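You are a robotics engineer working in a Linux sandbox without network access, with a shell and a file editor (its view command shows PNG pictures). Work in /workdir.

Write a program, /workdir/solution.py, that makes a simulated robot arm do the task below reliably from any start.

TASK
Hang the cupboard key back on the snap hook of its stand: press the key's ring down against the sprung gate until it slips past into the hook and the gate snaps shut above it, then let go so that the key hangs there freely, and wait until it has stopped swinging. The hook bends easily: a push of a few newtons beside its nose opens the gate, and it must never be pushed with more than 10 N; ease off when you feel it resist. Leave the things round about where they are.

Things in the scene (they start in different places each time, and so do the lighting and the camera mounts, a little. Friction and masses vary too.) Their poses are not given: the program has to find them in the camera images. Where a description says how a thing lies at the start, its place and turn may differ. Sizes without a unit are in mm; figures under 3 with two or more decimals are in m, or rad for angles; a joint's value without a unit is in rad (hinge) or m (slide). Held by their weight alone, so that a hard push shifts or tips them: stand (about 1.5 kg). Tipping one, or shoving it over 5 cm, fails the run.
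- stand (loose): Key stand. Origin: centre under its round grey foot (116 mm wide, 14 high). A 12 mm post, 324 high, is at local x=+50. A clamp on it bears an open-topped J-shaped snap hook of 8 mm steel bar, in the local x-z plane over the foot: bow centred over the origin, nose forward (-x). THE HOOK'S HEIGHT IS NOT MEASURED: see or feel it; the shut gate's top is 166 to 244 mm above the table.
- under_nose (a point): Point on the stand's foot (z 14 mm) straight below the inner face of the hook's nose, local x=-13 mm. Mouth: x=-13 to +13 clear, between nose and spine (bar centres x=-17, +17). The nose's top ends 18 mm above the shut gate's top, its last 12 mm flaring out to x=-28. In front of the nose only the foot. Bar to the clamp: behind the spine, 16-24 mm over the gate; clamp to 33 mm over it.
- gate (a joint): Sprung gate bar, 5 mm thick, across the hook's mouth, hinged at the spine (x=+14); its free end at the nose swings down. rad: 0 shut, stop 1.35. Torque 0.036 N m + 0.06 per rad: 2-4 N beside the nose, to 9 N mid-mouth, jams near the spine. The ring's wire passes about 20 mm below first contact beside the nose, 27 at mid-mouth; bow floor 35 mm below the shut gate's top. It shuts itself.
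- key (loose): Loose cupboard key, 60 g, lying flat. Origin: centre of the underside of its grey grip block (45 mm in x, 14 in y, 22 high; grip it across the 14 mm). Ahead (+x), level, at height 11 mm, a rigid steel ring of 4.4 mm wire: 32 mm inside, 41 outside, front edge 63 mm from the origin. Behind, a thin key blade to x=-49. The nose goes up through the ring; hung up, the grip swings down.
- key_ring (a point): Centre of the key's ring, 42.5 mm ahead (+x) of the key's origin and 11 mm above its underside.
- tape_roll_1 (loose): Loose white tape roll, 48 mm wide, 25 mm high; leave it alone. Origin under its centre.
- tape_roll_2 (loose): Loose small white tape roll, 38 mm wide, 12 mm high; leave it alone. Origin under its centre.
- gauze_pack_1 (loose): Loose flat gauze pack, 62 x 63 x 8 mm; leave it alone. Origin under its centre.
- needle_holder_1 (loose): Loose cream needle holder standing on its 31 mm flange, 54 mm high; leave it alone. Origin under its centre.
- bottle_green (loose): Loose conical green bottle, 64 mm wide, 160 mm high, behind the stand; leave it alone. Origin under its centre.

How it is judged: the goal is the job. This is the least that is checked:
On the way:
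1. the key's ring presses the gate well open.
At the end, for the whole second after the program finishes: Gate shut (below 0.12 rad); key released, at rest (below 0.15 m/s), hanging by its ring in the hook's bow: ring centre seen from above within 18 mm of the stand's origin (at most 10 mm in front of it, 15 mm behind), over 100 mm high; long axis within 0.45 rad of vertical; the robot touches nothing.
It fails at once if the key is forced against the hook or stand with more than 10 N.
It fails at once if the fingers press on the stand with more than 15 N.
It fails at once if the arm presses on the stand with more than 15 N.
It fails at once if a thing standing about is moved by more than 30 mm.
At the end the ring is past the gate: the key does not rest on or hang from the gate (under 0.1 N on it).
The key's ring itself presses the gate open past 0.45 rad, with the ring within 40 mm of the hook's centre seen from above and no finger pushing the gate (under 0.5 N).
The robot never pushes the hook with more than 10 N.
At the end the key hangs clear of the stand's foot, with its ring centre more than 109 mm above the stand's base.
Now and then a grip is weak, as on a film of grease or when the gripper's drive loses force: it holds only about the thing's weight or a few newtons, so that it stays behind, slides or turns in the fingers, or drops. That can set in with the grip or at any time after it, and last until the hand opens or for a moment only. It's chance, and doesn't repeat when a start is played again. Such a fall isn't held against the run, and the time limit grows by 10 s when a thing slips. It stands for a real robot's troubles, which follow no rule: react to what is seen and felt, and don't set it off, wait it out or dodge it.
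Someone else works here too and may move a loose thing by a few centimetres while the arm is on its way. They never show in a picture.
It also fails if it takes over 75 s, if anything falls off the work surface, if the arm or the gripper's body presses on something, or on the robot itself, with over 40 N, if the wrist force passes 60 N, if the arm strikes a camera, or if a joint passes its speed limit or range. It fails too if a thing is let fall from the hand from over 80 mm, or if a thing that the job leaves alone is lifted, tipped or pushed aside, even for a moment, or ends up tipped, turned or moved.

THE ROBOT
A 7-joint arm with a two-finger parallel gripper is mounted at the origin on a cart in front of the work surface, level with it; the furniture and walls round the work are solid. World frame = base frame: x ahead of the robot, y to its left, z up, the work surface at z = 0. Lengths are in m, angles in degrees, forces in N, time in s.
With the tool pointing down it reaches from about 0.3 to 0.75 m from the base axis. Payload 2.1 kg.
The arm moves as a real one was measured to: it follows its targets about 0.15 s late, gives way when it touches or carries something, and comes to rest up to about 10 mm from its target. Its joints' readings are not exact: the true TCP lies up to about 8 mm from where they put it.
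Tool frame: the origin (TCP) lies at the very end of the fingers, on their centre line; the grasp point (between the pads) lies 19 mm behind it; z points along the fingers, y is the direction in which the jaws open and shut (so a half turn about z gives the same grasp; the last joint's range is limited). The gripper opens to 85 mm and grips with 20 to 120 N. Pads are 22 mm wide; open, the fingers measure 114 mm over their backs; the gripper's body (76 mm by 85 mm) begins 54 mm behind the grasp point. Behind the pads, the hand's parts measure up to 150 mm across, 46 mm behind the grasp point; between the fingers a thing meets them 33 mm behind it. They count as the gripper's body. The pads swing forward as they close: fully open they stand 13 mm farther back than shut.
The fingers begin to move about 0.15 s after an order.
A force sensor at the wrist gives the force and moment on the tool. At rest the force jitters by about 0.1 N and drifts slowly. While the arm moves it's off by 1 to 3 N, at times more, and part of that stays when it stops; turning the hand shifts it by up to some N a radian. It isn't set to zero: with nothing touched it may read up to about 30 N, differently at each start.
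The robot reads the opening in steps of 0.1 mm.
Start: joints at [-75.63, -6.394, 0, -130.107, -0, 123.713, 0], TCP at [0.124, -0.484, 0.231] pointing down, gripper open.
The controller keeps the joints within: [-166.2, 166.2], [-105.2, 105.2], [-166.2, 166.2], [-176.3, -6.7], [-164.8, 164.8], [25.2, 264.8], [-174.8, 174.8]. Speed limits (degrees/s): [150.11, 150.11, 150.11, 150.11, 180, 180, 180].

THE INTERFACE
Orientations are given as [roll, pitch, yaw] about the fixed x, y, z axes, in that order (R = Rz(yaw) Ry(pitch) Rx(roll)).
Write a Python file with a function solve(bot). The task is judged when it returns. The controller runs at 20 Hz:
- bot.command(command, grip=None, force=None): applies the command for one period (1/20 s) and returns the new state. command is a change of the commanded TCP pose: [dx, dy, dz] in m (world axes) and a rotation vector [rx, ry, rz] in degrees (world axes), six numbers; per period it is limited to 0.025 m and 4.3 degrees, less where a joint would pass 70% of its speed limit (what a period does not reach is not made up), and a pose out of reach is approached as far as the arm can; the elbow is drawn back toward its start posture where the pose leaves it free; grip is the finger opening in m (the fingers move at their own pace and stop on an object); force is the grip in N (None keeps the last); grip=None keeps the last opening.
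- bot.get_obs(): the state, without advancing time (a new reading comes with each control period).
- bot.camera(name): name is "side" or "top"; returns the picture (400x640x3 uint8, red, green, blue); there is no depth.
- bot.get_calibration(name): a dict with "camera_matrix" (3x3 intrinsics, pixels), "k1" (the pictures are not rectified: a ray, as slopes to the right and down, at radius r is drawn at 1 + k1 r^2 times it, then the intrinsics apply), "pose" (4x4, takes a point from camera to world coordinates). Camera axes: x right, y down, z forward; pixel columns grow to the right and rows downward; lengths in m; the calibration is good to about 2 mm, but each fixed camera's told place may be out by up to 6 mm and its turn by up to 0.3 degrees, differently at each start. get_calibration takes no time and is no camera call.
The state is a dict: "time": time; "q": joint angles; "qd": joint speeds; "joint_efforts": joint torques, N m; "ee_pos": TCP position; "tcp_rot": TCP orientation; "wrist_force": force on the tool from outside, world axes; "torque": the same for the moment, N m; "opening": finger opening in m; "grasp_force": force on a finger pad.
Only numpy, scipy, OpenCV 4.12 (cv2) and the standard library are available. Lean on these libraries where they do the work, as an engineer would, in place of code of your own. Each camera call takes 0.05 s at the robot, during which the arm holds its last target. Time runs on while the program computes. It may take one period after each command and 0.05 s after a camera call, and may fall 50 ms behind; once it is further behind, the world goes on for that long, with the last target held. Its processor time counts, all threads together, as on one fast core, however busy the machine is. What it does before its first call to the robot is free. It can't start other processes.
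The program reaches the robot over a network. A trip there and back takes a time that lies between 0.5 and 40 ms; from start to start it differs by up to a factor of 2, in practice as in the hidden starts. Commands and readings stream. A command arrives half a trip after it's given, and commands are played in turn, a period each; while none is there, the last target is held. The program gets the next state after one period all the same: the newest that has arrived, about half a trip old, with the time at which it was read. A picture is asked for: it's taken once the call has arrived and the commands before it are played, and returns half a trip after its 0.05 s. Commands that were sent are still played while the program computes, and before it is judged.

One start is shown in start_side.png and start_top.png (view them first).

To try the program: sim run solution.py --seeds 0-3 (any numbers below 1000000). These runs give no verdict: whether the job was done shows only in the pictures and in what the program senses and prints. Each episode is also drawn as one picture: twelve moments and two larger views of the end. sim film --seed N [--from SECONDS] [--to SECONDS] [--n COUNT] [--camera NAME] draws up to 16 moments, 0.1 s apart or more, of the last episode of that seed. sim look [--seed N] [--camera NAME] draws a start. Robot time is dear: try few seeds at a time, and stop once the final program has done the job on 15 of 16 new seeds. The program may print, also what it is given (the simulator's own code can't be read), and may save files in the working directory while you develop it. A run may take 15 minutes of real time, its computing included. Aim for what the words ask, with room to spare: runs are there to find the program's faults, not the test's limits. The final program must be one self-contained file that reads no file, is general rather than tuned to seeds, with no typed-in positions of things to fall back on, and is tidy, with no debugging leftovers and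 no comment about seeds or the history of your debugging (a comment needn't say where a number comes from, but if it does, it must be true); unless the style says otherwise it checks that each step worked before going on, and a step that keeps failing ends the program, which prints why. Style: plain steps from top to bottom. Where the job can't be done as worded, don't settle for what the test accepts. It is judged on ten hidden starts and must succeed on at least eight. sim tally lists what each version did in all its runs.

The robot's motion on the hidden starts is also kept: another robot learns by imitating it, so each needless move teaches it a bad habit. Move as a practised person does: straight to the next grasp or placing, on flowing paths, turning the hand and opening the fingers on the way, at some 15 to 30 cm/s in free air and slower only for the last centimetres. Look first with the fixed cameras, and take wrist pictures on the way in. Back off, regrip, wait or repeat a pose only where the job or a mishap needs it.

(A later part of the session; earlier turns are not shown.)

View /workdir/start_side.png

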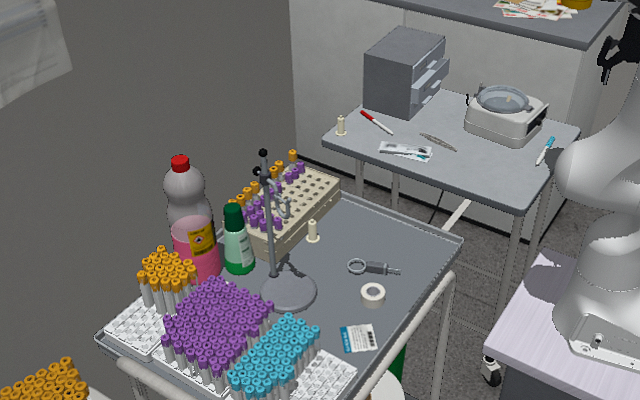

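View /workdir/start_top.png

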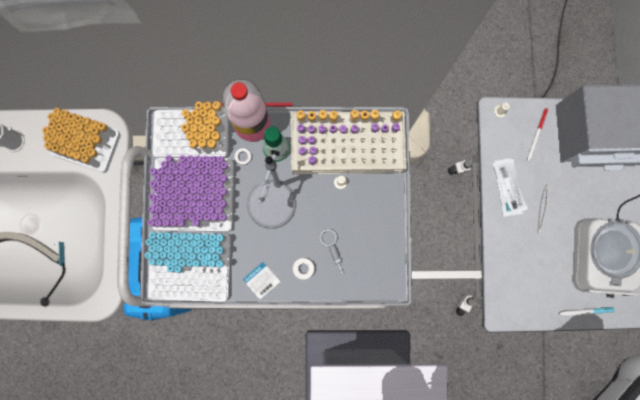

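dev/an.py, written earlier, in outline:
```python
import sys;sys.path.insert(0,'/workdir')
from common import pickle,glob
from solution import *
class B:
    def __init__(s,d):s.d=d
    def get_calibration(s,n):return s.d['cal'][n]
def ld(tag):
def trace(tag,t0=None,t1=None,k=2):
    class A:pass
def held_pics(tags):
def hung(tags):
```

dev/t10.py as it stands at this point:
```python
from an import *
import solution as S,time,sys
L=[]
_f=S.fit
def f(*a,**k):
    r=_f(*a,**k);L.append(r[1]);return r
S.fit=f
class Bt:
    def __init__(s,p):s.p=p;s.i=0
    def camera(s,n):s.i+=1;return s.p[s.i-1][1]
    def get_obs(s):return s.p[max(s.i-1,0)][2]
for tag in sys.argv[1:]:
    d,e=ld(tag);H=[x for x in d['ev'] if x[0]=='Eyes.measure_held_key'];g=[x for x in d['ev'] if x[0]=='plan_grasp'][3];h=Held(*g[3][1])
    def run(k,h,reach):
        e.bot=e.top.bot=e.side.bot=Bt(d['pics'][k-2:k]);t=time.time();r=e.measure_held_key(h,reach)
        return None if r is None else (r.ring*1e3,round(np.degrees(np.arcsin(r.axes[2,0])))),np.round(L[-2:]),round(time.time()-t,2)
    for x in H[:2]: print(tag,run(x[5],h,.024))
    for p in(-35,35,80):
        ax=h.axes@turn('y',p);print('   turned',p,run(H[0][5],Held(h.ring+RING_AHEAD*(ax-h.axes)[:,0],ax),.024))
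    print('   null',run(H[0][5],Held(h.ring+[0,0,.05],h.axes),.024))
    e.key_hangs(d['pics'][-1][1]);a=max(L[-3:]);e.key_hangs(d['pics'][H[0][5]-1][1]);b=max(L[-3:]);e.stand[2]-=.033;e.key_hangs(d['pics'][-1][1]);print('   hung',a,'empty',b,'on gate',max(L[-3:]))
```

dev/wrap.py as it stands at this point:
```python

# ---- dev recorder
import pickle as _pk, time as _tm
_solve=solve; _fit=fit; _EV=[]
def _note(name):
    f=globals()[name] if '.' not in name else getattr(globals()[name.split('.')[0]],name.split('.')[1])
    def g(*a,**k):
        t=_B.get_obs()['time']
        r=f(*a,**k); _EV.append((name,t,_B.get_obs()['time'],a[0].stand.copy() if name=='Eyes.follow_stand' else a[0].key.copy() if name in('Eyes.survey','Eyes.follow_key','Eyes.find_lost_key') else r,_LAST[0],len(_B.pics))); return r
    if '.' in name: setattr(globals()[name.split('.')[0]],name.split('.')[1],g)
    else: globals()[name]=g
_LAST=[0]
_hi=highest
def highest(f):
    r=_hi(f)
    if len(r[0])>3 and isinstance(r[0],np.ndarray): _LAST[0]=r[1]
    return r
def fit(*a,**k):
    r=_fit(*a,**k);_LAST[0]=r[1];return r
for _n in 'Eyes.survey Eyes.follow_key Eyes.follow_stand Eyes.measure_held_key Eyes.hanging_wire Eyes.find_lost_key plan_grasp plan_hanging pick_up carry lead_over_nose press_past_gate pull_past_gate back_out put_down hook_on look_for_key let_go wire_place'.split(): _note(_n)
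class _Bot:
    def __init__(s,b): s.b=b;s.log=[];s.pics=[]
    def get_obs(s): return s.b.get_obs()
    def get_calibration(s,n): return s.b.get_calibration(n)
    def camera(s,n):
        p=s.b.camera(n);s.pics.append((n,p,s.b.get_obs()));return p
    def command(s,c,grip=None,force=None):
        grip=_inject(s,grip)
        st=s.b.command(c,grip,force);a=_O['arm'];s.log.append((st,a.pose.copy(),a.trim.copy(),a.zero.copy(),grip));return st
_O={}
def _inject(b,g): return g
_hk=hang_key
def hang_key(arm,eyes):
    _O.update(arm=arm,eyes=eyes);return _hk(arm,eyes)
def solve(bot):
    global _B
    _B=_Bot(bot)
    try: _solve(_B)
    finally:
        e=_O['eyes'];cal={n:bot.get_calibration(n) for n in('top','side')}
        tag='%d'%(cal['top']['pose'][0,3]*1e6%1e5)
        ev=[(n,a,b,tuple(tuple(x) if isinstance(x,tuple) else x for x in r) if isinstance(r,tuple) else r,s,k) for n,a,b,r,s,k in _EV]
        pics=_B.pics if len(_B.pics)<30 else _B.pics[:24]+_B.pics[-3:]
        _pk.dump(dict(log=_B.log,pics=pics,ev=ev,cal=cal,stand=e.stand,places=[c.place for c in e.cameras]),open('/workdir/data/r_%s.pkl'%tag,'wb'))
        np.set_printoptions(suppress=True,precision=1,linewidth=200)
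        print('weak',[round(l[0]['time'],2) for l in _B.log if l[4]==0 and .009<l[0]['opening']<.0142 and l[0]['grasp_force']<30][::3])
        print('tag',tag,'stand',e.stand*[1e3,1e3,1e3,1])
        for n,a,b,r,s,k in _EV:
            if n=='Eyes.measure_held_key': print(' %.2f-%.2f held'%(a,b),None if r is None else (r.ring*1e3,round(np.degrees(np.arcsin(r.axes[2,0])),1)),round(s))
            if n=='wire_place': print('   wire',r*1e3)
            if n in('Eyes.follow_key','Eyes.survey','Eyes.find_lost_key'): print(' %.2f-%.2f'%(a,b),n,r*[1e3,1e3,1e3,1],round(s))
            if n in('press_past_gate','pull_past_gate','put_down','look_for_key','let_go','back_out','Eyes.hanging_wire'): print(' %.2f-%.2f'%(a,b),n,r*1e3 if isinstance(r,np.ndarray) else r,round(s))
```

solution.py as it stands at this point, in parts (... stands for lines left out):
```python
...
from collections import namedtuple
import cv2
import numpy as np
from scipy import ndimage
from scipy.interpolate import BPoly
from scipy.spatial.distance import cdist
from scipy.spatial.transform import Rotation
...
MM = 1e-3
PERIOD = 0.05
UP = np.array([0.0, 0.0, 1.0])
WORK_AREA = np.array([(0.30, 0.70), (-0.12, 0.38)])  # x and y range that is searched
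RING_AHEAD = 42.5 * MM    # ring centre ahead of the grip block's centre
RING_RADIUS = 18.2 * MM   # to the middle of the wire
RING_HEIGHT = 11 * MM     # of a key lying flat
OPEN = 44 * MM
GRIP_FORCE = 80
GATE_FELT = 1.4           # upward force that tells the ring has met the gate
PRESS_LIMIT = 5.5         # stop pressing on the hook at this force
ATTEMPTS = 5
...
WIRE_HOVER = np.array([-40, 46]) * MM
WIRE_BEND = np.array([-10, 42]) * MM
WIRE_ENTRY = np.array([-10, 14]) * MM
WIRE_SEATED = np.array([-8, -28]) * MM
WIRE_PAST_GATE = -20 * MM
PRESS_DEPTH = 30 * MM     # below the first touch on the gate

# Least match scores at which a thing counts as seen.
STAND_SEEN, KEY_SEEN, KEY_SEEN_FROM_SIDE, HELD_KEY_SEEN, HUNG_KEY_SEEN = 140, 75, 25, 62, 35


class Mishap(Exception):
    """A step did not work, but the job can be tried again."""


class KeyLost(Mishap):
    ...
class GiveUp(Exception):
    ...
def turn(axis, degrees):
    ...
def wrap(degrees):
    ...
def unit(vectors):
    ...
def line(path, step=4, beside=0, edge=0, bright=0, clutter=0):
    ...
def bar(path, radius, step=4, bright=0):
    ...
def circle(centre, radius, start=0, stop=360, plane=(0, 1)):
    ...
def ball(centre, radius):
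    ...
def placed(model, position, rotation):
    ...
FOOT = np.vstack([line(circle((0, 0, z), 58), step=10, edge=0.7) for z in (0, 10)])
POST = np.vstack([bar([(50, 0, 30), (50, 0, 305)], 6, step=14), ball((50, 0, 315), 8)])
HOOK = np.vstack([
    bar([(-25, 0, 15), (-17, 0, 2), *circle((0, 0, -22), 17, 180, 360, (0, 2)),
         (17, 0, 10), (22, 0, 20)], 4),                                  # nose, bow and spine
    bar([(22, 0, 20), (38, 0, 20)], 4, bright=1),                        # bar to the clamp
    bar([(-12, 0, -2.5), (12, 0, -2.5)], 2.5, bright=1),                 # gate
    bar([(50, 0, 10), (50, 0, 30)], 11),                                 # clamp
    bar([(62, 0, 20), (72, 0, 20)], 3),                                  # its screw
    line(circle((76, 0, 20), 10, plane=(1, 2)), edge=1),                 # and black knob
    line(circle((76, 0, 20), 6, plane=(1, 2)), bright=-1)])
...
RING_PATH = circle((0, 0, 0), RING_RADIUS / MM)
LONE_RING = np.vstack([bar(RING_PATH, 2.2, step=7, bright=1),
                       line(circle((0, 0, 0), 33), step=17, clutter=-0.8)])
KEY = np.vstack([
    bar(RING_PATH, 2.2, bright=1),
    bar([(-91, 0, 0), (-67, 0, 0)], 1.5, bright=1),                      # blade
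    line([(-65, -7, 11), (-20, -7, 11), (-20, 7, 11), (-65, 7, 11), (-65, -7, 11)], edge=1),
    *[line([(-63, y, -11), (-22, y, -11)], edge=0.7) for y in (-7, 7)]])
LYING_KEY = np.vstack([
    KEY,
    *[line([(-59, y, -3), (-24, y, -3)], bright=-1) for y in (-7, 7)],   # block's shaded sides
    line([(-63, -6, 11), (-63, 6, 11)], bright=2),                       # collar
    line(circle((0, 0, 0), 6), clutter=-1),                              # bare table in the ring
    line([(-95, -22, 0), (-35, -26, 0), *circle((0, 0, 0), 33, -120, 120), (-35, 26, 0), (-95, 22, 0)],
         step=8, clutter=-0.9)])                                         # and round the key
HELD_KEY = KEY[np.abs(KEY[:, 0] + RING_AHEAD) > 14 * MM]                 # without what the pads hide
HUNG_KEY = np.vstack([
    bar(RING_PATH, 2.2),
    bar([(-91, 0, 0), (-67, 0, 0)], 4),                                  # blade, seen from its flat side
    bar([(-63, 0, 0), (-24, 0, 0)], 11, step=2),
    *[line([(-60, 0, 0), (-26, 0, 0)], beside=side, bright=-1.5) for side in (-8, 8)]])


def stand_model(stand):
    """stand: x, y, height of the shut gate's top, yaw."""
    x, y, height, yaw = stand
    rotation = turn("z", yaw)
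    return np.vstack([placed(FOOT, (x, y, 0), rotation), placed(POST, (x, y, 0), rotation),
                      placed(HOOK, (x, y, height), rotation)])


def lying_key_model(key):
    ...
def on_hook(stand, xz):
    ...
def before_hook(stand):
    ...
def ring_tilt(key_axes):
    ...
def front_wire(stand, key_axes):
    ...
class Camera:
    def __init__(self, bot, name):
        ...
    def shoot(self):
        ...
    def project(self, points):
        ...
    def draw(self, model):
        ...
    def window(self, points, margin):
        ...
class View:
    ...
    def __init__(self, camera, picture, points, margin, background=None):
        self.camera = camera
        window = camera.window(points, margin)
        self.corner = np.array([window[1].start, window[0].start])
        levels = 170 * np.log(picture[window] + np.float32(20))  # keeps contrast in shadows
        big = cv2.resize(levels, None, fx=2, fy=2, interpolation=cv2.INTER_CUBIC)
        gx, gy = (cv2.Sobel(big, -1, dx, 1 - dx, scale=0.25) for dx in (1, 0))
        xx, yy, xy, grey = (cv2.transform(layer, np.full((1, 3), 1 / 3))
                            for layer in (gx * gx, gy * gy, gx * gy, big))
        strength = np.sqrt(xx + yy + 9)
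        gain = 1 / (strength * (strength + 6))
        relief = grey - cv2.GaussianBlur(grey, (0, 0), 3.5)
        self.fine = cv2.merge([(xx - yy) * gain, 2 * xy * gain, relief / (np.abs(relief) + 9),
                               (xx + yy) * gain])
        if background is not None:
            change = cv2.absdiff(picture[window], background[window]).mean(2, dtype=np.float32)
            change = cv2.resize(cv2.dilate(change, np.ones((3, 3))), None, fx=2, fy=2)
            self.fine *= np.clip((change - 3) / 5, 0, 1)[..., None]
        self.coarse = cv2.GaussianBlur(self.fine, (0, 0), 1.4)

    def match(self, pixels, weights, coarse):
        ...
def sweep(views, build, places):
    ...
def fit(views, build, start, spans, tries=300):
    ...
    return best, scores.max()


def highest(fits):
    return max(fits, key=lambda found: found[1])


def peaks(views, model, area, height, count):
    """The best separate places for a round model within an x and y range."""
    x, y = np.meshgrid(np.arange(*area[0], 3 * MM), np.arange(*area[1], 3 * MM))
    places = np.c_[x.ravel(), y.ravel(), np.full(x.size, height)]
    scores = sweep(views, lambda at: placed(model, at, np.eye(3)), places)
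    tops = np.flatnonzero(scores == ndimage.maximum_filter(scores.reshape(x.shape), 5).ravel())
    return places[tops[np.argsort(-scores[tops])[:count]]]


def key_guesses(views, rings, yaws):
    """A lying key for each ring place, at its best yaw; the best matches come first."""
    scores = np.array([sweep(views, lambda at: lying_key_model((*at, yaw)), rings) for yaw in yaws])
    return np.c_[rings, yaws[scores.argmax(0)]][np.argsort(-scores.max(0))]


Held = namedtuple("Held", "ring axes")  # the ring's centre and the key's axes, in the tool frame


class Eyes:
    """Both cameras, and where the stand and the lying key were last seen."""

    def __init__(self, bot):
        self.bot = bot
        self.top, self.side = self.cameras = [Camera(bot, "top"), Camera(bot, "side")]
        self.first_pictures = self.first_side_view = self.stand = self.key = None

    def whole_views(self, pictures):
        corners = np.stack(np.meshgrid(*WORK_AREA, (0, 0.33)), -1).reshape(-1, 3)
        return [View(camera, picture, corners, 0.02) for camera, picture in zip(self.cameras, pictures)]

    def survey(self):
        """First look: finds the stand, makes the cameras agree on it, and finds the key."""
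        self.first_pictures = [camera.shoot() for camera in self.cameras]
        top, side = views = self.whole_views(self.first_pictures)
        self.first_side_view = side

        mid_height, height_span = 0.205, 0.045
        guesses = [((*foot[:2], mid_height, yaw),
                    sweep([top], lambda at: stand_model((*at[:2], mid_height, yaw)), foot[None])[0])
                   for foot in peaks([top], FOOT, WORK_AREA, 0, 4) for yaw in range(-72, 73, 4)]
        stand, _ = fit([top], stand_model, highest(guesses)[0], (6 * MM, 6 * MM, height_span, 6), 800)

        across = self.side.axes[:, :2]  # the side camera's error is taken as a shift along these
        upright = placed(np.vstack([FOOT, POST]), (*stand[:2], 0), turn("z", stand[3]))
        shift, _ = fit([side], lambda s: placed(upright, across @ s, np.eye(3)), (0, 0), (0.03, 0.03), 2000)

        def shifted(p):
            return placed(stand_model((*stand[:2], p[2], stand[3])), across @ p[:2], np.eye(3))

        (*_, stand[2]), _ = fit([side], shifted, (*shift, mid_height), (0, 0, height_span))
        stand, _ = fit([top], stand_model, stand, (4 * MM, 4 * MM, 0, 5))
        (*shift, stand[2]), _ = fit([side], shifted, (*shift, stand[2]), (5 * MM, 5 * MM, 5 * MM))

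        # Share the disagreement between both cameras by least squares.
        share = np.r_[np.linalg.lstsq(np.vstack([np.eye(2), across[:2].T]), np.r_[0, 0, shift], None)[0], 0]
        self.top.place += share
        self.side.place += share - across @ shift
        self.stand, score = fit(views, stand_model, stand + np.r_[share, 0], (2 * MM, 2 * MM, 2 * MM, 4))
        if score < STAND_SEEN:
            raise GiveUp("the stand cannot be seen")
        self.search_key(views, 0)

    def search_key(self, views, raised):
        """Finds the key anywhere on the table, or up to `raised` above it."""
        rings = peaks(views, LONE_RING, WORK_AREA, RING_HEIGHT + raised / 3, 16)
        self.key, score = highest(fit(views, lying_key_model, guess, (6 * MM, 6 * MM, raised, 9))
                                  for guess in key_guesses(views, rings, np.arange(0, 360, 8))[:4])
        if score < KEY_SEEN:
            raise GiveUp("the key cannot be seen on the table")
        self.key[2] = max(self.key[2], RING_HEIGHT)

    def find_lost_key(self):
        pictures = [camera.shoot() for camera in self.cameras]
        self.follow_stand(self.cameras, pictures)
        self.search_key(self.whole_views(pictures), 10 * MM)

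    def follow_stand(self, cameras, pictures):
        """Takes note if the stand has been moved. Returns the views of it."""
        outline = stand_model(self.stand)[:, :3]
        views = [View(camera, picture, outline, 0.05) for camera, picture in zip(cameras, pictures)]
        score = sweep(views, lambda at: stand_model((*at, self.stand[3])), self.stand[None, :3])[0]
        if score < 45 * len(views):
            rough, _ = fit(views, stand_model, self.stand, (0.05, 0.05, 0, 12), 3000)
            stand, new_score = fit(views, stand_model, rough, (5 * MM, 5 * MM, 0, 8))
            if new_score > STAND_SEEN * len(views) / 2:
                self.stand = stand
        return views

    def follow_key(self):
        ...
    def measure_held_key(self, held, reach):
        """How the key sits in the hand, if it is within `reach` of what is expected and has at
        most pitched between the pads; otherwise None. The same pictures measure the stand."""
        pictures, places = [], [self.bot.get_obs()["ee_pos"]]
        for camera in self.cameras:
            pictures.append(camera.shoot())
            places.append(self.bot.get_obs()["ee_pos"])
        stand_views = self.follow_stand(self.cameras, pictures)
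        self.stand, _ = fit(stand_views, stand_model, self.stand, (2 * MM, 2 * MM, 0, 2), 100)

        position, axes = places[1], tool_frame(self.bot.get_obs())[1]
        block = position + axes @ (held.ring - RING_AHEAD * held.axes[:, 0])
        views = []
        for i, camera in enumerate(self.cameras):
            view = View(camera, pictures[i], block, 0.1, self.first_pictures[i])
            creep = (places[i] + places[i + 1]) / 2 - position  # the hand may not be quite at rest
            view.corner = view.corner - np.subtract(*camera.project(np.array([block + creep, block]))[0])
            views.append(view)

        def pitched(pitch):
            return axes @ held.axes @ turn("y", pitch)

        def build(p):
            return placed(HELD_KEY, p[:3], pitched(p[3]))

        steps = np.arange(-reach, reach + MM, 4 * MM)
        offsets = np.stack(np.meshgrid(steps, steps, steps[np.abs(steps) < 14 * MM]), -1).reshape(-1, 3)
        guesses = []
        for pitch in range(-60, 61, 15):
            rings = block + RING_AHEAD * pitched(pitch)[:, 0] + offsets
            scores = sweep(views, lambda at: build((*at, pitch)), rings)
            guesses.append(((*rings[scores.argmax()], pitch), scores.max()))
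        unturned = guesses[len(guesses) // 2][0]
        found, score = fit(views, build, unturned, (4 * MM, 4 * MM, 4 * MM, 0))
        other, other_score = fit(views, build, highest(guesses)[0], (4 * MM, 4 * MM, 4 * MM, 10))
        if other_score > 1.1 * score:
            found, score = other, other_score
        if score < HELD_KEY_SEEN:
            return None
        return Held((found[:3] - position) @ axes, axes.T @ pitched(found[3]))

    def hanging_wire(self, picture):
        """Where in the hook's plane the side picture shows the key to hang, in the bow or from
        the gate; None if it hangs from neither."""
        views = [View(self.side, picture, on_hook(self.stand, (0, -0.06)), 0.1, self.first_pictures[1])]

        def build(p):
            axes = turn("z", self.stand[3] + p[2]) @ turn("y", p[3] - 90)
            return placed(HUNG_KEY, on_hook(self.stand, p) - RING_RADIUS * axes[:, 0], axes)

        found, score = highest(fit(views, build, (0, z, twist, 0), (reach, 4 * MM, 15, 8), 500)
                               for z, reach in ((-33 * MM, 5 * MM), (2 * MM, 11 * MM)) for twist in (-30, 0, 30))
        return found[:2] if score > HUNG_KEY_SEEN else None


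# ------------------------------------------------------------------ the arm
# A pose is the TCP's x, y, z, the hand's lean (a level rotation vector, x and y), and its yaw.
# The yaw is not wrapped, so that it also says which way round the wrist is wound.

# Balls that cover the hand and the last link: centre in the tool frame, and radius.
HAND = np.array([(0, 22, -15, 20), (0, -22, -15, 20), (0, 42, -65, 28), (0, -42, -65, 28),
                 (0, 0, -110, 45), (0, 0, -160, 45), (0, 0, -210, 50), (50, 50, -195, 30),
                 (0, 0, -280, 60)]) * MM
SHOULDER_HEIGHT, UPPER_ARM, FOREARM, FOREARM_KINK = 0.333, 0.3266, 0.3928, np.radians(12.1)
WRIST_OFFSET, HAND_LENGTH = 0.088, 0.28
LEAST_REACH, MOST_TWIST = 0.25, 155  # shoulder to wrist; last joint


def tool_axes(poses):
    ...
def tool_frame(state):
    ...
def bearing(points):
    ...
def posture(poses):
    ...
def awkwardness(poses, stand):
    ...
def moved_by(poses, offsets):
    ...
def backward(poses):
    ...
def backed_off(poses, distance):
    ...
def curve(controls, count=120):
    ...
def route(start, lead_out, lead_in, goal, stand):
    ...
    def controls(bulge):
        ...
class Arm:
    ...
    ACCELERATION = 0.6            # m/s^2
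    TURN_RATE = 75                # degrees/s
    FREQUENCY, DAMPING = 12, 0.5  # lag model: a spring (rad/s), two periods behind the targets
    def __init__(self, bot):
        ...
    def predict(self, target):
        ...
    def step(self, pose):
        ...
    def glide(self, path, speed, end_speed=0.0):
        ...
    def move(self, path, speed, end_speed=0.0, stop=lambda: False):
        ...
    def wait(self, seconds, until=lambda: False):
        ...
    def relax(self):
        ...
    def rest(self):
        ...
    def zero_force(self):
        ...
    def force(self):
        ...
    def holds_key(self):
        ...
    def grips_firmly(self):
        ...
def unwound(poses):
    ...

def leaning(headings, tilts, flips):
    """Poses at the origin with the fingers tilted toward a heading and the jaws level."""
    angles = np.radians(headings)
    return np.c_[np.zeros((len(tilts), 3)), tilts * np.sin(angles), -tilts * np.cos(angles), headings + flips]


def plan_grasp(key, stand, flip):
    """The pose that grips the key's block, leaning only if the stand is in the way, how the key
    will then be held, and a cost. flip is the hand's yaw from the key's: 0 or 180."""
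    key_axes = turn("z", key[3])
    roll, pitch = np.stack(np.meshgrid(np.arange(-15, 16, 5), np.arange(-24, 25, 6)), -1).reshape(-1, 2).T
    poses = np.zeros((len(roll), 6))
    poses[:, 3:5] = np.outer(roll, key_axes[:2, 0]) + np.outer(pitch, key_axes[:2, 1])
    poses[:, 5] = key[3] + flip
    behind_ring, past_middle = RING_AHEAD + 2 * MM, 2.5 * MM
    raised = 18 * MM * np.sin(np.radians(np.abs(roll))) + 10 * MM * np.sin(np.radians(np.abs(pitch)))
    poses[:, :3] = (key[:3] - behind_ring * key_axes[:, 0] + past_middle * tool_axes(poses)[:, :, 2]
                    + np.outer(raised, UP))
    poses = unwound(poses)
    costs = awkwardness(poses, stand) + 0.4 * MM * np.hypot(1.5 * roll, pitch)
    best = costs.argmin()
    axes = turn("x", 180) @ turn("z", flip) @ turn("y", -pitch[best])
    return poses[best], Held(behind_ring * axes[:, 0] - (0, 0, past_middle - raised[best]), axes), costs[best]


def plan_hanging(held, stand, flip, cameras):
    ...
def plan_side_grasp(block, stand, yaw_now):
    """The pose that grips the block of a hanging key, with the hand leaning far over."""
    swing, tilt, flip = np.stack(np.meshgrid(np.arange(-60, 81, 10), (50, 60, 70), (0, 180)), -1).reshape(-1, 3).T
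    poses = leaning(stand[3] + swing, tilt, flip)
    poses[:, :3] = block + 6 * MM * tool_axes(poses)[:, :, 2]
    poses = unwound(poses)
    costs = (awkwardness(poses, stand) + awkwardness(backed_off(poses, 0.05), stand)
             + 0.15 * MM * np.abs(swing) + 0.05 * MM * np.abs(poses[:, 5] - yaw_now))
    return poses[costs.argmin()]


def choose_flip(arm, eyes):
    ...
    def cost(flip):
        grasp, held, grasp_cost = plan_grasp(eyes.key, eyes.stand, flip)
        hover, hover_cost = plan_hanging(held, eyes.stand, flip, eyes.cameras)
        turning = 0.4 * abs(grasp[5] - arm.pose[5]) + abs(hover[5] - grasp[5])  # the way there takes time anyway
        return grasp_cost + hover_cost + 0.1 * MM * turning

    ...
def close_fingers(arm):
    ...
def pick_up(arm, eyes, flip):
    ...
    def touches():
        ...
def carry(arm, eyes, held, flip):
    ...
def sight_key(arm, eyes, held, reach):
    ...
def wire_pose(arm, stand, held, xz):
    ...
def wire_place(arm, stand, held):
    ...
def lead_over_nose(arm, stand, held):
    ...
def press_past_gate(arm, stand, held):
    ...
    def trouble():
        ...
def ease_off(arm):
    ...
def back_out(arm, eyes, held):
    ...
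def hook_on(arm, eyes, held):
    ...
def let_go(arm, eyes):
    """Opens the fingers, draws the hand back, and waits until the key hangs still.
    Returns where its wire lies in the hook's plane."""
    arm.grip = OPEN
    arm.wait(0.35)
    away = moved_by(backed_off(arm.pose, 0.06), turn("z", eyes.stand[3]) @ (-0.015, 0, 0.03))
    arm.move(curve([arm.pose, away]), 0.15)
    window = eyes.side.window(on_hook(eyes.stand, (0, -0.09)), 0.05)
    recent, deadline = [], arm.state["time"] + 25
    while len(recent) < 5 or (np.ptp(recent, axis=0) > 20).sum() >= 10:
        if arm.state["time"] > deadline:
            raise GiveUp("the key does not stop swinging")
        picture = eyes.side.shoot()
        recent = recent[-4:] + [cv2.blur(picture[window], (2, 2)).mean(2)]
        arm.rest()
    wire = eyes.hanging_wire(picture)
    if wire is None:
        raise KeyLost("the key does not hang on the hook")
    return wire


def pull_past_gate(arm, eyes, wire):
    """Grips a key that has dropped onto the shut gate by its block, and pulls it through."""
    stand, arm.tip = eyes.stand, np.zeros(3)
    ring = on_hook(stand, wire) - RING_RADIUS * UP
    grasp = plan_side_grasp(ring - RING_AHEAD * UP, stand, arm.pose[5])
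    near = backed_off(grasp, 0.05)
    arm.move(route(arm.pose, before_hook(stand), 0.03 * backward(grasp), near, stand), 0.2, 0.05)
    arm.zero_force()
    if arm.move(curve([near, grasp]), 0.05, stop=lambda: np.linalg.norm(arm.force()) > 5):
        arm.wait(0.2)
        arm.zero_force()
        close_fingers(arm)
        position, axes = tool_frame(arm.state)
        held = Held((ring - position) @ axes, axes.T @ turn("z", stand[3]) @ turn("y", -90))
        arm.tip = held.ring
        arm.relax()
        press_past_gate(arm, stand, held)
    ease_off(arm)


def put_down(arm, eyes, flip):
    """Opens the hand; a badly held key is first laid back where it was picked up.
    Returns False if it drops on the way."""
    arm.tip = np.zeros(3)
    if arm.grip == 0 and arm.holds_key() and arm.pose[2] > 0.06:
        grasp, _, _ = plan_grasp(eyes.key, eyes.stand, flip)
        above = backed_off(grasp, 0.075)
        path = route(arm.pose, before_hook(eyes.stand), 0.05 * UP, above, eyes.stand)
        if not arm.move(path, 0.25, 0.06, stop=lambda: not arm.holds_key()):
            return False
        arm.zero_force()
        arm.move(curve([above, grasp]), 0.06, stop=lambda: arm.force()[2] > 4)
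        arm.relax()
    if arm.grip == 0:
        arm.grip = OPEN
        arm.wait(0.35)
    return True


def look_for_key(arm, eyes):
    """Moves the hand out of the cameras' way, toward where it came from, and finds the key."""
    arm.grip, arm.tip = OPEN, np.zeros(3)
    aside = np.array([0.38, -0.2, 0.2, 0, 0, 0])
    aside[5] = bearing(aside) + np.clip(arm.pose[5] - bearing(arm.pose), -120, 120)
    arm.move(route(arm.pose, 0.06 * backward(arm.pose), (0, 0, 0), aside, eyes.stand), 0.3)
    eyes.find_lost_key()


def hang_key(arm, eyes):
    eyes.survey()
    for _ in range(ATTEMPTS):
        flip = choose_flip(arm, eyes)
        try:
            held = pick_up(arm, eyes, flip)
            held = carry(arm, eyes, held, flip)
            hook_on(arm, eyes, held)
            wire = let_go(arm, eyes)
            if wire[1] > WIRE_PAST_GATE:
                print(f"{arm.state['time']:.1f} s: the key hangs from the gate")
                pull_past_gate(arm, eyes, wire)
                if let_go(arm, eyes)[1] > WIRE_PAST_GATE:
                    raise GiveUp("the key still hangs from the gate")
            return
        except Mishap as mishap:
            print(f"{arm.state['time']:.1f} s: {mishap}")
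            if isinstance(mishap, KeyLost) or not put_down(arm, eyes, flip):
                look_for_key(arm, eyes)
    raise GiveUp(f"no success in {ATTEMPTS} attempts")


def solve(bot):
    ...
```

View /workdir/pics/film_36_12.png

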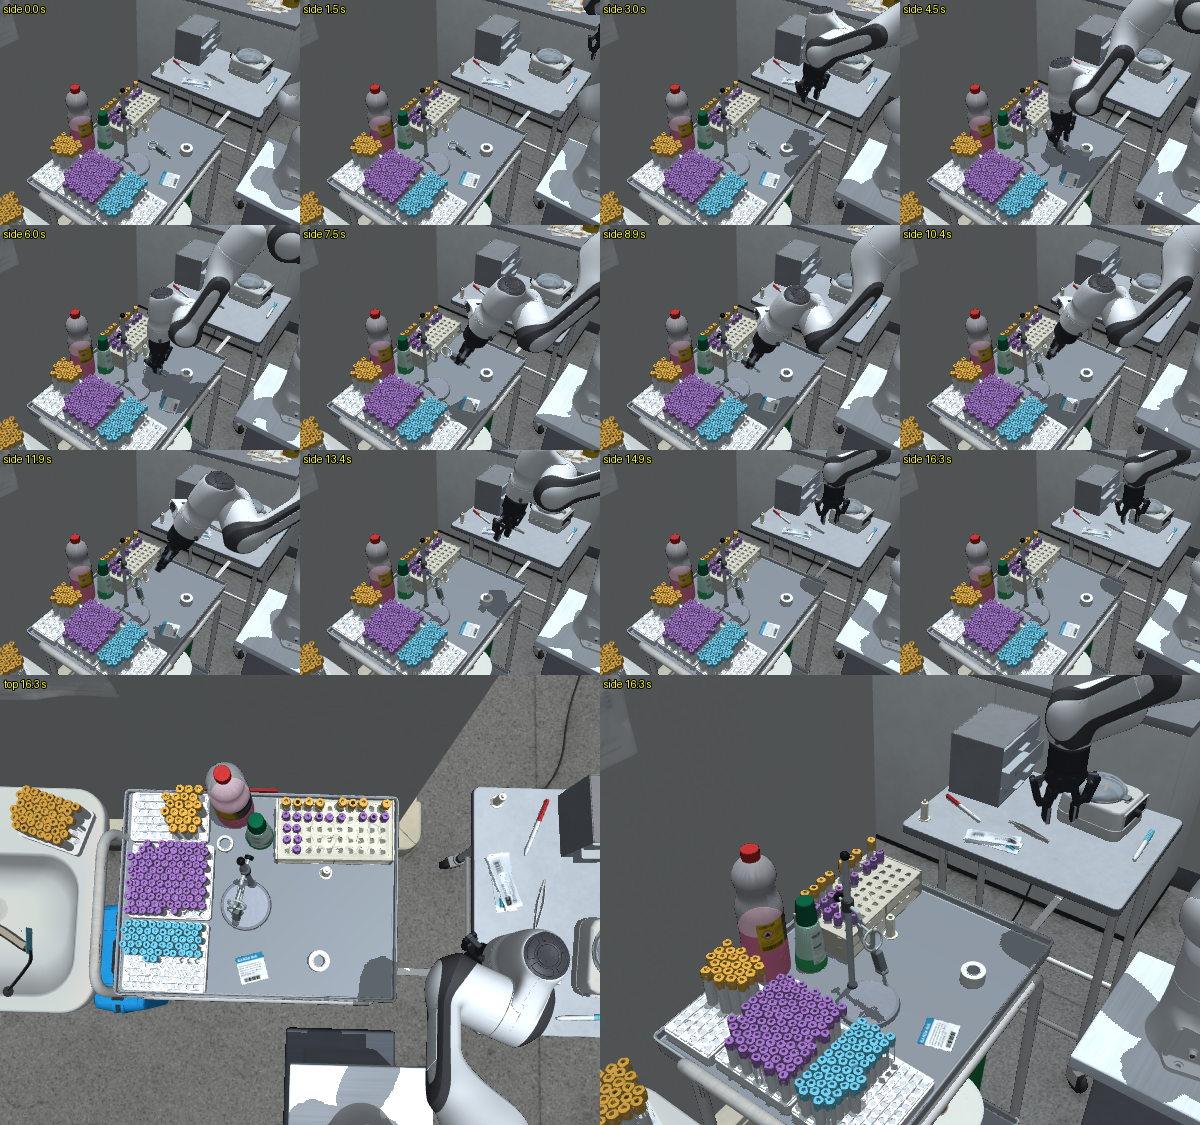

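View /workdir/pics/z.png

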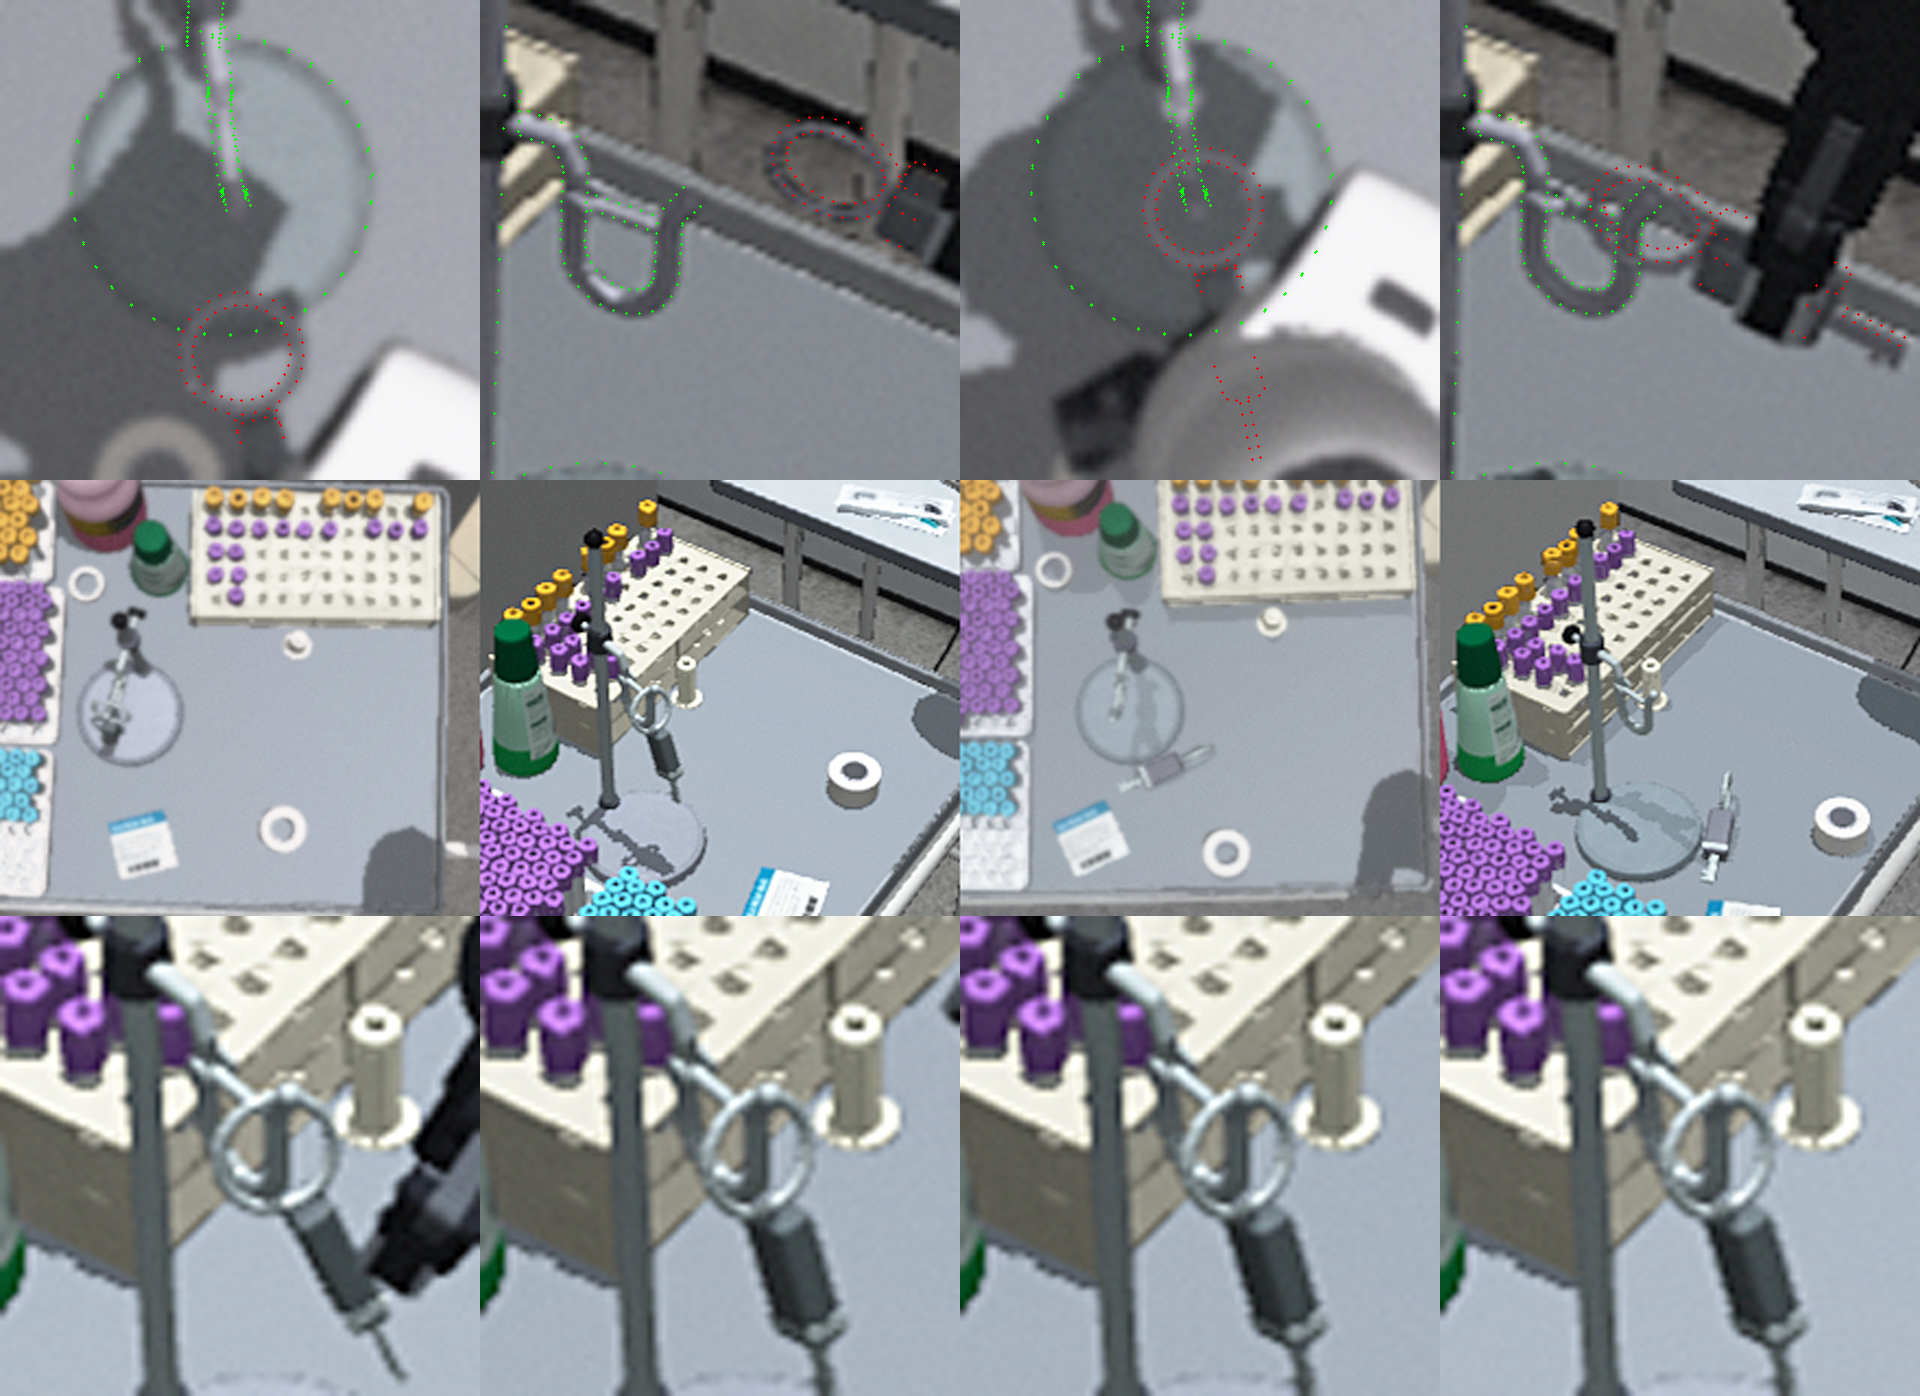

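```bash
cd /workdir/dev; cat > t11.py <<'E'
import an,numpy as np,glob,re,sys
src=open('/workdir/solution.py').read()
np.set_printoptions(suppress=True,precision=1,linewidth=220)
class Bt:
    def __init__(s,p):s.p=p;s.i=0
    def camera(s,n):s.i+=1;return s.p[s.i-1][1]
    def get_obs(s):return s.p[max(s.i-1,0)][2]
DS=[]
for f in sorted(glob.glob('../data/r_*')):
    d,e=an.ld(f[10:-4]);H=[x for x in d['ev'] if x[0]=='Eyes.measure_held_key' and x[3]]
    if len(H)>=2 and H[-1][5]<=24: DS.append((f[10:-4],d,H[-2:]))
print([x[0] for x in DS])
def ev(name,reps):
    s=src.replace("        if score < HELD_KEY_SEEN:\n            return None\n        return Held","        self.sc=score\n        return Held")
    for a,b in reps:
        assert a in s,a;s=s.replace(a,b)
    g={};exec(s,g);O=[]
    for tag,d,H in DS:
        e=g['Eyes'](an.B(d));e.stand=d['stand'].copy();e.first_pictures=[p[1] for p in d['pics'][:2]]
        for c,p in zip(e.cameras,d['places']):c.place=p
        h=g['Held'](*[x for x in d['ev'] if x[0]=='plan_grasp'][-1][3][1])
        def run(k,h,reach):
            e.bot=e.top.bot=e.side.bot=Bt(d['pics'][k-2:k]);r=e.measure_held_key(h,reach);return r,e.sc
        a,sa=run(H[0][5],h,.024);b,sb=run(H[1][5],g['Held'](a.ring,h.axes),.012);_,n=run(H[1][5],g['Held'](a.ring+[0,0,.045],h.axes),.012)
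        O.append([*(a.ring-b.ring)*1e3,sa,sb,n])
    O=np.array(O);print(name,'rms',np.sqrt((O[:,:3]**2).mean(0)),'min',O[:,3:5].min(0),'mean',O[:,3:5].mean(0),'null',O[:,5].max().round(),O[:,5].mean().round());print('   dz',O[:,2])
ev('base',[])
ab=("            self.fine *= np.clip","            self.fine[..., 2] = 1.5*np.abs(self.fine[..., 2])-0.5\n            self.fine *= np.clip")
ev('abs',[ab])
ev('half',[("            self.fine *= np.clip","            self.fine[..., 2] *= .4\n            self.fine *= np.clip")])
ev('none',[("            self.fine *= np.clip","            self.fine[..., 2] *= 0\n            self.fine *= np.clip")])
df=("            change = cv2.resize(cv2.dilate","            c2=cv2.resize(change,None,fx=2,fy=2,interpolation=cv2.INTER_CUBIC);c2-=cv2.GaussianBlur(c2,(0,0),3.5);self.fine[...,2]=.5*self.fine[...,2]+.7*c2/(np.abs(c2)+6)\n            change = cv2.resize(cv2.dilate")
ev('diff',[df])
ev('softmask',[("(change - 3) / 5, 0, 1","(change - 2) / 4, 0.3, 1")])
E
OMP_NUM_THREADS=1 python3 t11.py
```

```text
['40136', '41406', '42280', '42535', '43453', '46043', '50315', '52197', '55146', '65925', '66149', '67245', '67448', '68115']
base rms [0.9 1.3 2.9] min [69.7 80.3] mean [100.2  95.3] null 63.0 51.0
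   dz [-3.1 -0.4  4.4 -3.9 -5.1 -1.8 -0.4 -0.6  0.2  1.1 -6.1  2.4  0.1 -1.4]
abs rms [4.9 1.5 2.3] min [68.4 50. ] mean [100.9  93.7] null 108.0 61.0
   dz [-2.2  0.  -2.7 -4.4 -4.7 -1.  -0.3  0.6  0.3  1.2 -1.7  3.7  0.2 -1.3]
half rms [1.  1.2 3.6] min [61.1 62.8] mean [82.3 76.8] null 51.0 41.0
   dz [-2.3 -0.2 10.6 -3.6 -5.3 -1.5 -0.3  1.5  0.4  1.3 -3.   1.8  0.5 -1. ]
none rms [1.  2.1 2.7] min [52.7 52.1] mean [70.6 66.3] null 53.0 37.0
   dz [-2.3  0.1  2.5 -4.8 -5.3  0.9 -0.1  0.6  0.5  0.4 -3.5  5.1 -0.3 -1.1]
diff rms [0.8 1.3 2.3] min [57.  66.8] mean [100.9  96.7] null 62.0 48.0
   dz [-2.4 -0.2 -1.3 -4.9 -5.5 -0.7  0.   1.5 -0.1  0.8 -0.8  1.4 -0.4 -2.8]
softmask rms [0.9 1.3 2.9] min [70.1 80.4] mean [100.3  95.4] null 63.0 52.0
   dz [-3.2 -0.4  4.1 -3.9 -5.1 -1.8 -0.2 -0.6  0.2  1.1 -6.1  2.4  0.5 -1.4]
```

```bash
cd /workdir; python3 - <<'E'
s=open('solution.py').read()
def rep(a,b):
    global s
    assert s.count(a)==1,(s.count(a),a); s=s.replace(a,b)
def between(a,b,new):
    global s
    i=s.index(a);j=s.index(b,i) if b else len(s);s=s[:i]+new+s[j:]
rep('''STAND_SEEN, KEY_SEEN, KEY_SEEN_FROM_SIDE, HELD_KEY_SEEN, HUNG_KEY_SEEN = 140, 75, 25, 62, 35
''','''STAND_SEEN = 140
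KEY_SEEN, KEY_SEEN_FROM_SIDE, HELD_KEY_SEEN, HUNG_KEY_SEEN = 75, 25, 48, 35
''')
rep('''

def stand_model(''','''KEY_ON_EDGE = placed(np.vstack([                                         # on its side, the ring upright
    bar(RING_PATH, 2.2, step=6, bright=1),
    bar([(-91, 0, 0), (-67, 0, 0)], 4, bright=1),
    line([(-65, 7, -11), (-20, 7, -11), (-20, 7, 11), (-65, 7, 11), (-65, 7, -11)], step=3, edge=1.5)]),
    (0, 0, 0), turn("y", -12) @ turn("x", 90))


def stand_model(''')
rep('''def peaks(views, model, area, height, count):
    """The best separate places for a round model within an x and y range."""''','''def peaks(views, model, area, height, count):
    """The best separate places for a model, unturned, within an x and y range."""''')
rep("        self.search_key(views, 0)\n","""        if not self.search_key(views, 0):
            raise GiveUp("the key cannot be seen")
""")
rep('''        """Finds the key anywhere on the table, or up to `raised` above it."""''','''        """Whether the key is found lying flat on the table, or up to `raised` above it."""''')
between("        if score < KEY_SEEN:\n","    def follow_stand",'''        self.key[2] = max(self.key[2], RING_HEIGHT)
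        return score > KEY_SEEN

    def find_lost_key(self):
        """Finds the key again after a fall. Returns whether it lies flat rather than on edge."""
        pictures = [camera.shoot() for camera in self.cameras]
        self.follow_stand(self.cameras, pictures)
        if self.search_key(self.whole_views(pictures), 10 * MM):
            return True
        views = self.whole_views(pictures, self.first_pictures)
        guesses = [(*peaks(views[:1], placed(KEY_ON_EDGE, 0, turn("z", yaw)), WORK_AREA, 20 * MM, 1)[0], yaw)
                   for yaw in range(0, 360, 10)]
        self.key, score = highest(fit(views, lambda p: placed(KEY_ON_EDGE, p[:3], turn("z", p[3])), guess,
                                      (6 * MM, 6 * MM, 3 * MM, 8)) for guess in guesses)
        if score < KEY_SEEN:
            raise GiveUp("the key cannot be found again")
        return False

''')
between("    def whole_views","    def survey",'''    def whole_views(self, pictures, backgrounds=(None, None)):
        corners = np.stack(np.meshgrid(*WORK_AREA, (0, 0.33)), -1).reshape(-1, 3)
        return [View(camera, picture, corners, 0.02, background)
                for camera, picture, background in zip(self.cameras, pictures, backgrounds)]

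''')
between("    def hanging_wire","# ------------------------------------------------------------------ the arm",'''    def find_hanging_key(self, picture):
        """The key as the side picture shows it, either straight down from the bow or aslant from
        the shut gate: its wire's place in the hook's plane and its axes. None if it is neither."""
        views = [View(self.side, picture, on_hook(self.stand, (0, -0.06)), 0.1, self.first_pictures[1])]

        def axes(p):
            return turn("z", self.stand[3]) @ turn("y", -p[2]) @ turn("x", p[3])

        def build(p):
            return placed(HUNG_KEY, on_hook(self.stand, p) - RING_RADIUS * axes(p)[:, 0], axes(p))

        found, score = highest(fit(views, build, (*start, twist), (5 * MM, 4 * MM, 12, 15), 500)
                               for start in ((0, -33 * MM, 90), (-7 * MM, 2 * MM, 62)) for twist in (-30, 0, 30))
        return Hanging(found[:2], axes(found)) if score > HUNG_KEY_SEEN else None


''')
rep('''in the tool frame


class Eyes''','''in the tool frame
Hanging = namedtuple("Hanging", "wire axes")


class Eyes''')
rep("np.arange(-60, 81, 10), (50, 60, 70), (0, 180)","np.arange(-40, 41, 10), (40, 50, 60), (0, 180)")
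rep("    Returns where its wire lies in the hook's plane.","    Returns how it hangs.")
rep('''    wire = eyes.hanging_wire(picture)
    if wire is None:
        raise KeyLost("the key does not hang on the hook")
    return wire
''','''    hanging = eyes.find_hanging_key(picture)
    if hanging is None:
        raise KeyLost("the key does not hang on the hook")
    return hanging
''')
rep("def pull_past_gate(arm, eyes, wire):","def pull_past_gate(arm, eyes, hanging):")
rep('''    ring = on_hook(stand, wire) - RING_RADIUS * UP
    grasp = plan_side_grasp(ring - RING_AHEAD * UP,''','''    ring = on_hook(stand, hanging.wire) - RING_RADIUS * hanging.axes[:, 0]
    grasp = plan_side_grasp(ring - RING_AHEAD * hanging.axes[:, 0],''')
rep('''axes.T @ turn("z", stand[3]) @ turn("y", -90))''','''axes.T @ hanging.axes)''')
rep('''            wire = let_go(arm, eyes)
            if wire[1] >''','''            hanging = let_go(arm, eyes)
            if hanging.wire[1] >''')
rep("pull_past_gate(arm, eyes, wire)\n                if let_go(arm, eyes)[1]","pull_past_gate(arm, eyes, hanging)\n                if let_go(arm, eyes).wire[1]")
rep('''    eyes.find_lost_key()
''','''    if not eyes.find_lost_key():
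        tip_over(arm, eyes)
''')
rep('''def look_for_key(''','''def tip_over(arm, eyes):
    """Pushes a key that stands on edge flat with the shut fingers, away from the stand."""
    key, arm.grip = eyes.key, 0.0
    way = turn("z", key[3])[:, 1]
    way *= np.sign(way[:2] @ (key[:2] - eyes.stand[:2]))
    ring = np.r_[key[:2], 25 * MM, 0, 0, bearing(key) + wrap(2 * (key[3] - bearing(key))) / 2]
    start, end = moved_by(ring, -0.028 * way), moved_by(ring, 0.026 * way)
    arm.move(route(arm.pose, (0, 0, 0), 0.15 * UP, start, eyes.stand), 0.2)
    arm.zero_force()
    if not arm.move(curve([start, end]), 0.06, stop=lambda: np.linalg.norm(arm.force()) > 6):
        arm.relax()
    arm.move(curve([arm.pose, moved_by(arm.pose, 0.05 * UP)]), 0.15, 0.08)
    eyes.key = np.r_[key[:2] + 0.015 * way[:2], RING_HEIGHT, key[3]]


def look_for_key(''')
rep("    if arm.grip == 0 and arm.holds_key() and arm.pose[2] > 0.06:","    if arm.grip == 0 and arm.holds_key() and arm.pose[2] > 0.06:")
open('solution.py','w').write(s)
w=open('dev/wrap.py').read().replace("Eyes.hanging_wire","Eyes.find_hanging_key").replace("r*1e3 if isinstance(r,np.ndarray) else r","(r.wire*1e3,round(float(ring_tilt(r.axes)))) if isinstance(r,Hanging) else r")
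open('dev/wrap.py','w').write(w)
E
cd dev; cat > t12.py <<'E'
from an import *
import solution as S,time
from t10 import Bt
L=[];_h=S.highest
def h(f):
    f=list(f);r=_h(f);L.append(sorted([round(float(x[1])) for x in f])[::-1][:8]);return r
S.highest=h
for tag in(66293,47124):
    d,e=ld(tag);e.bot=e.top.bot=e.side.bot=Bt(d['pics'][-2:]);t=time.time()
    try: print(e.find_lost_key(),e.key*[1e3,1e3,1e3,1])
    except GiveUp as x: print(x)
    print(L[-2:],time.time()-t)
for f in sorted(glob.glob('../data/r_*')):
    d,e=ld(f[10:-4]);im=[p[1] for p in d['pics'] if p[0]=='side'][-2 if '47124' in f else -1];r=e.find_hanging_key(im);print(f,r and (r.wire*1e3,ring_tilt(r.axes).round()),L[-1])
E
OMP_NUM_THREADS=1 python3 t12.py
```

```text
False [442.6 170.2  17.5 294.2]
[[70, 41, 41, 37], [98, 98, 76, 74, 74, 52, 49, 48]] 7.4972405433654785
the key cannot be found again
[[72, 53, 30, 26], [59, 59, 58, 54, 53, 48, 47, 47]] 4.803595066070557
../data/r_40136.pkl (array([ -0.7, -33.3]), np.float64(90.0)) [70, 64, 55, 19, 18, 17]
../data/r_41406.pkl (array([ -3. , -32.1]), np.float64(88.0)) [58, 57, 56, 20, 15, 14]
../data/r_42280.pkl (array([  0.2, -34.2]), np.float64(90.0)) [75, 66, 63, 21, 11, 11]
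../data/r_42535.pkl (array([  0.5, -32.5]), np.float64(90.0)) [80, 78, 69, 16, 15, 12]
../data/r_43453.pkl (array([ -1.1, -32. ]), np.float64(88.0)) [70, 68, 66, 14, 8, 2]
../data/r_46043.pkl (array([  0.1, -32. ]), np.float64(90.0)) [67, 60, 55, 12, 7, 7]
../data/r_47124.pkl (array([-9. ,  1.8]), np.float64(67.0)) [87, 83, 80, 16, 15, 5]
../data/r_50315.pkl (array([ -2.8, -32.7]), np.float64(88.0)) [80, 80, 71, 14, 12, 10]
../data/r_52197.pkl (array([  0.5, -32.4]), np.float64(89.0)) [71, 70, 66, 15, 11, 10]
../data/r_55146.pkl (array([ -1.2, -32.8]), np.float64(89.0)) [56, 53, 53, 17, 12, 7]
../data/r_65925.pkl (array([ -0.8, -34.5]), np.float64(90.0)) [60, 59, 56, 7, 4, 0]
../data/r_66149.pkl (array([ -2.4, -34.9]), np.float64(88.0)) [64, 62, 47, 13, 10, 8]
../data/r_66293.pkl None [16, 15, 14, 11, 11, 10]
../data/r_67245.pkl (array([ -1.6, -33.9]), np.float64(88.0)) [83, 81, 80, 21, 21, 17]
../data/r_67448.pkl (array([ -3.6, -33.3]), np.float64(87.0)) [70, 63, 58, 16, 14, 10]
../data/r_68115.pkl (array([ -3.8, -35.3]), np.float64(87.0)) [62, 61, 55, 14, 11, 0]
```

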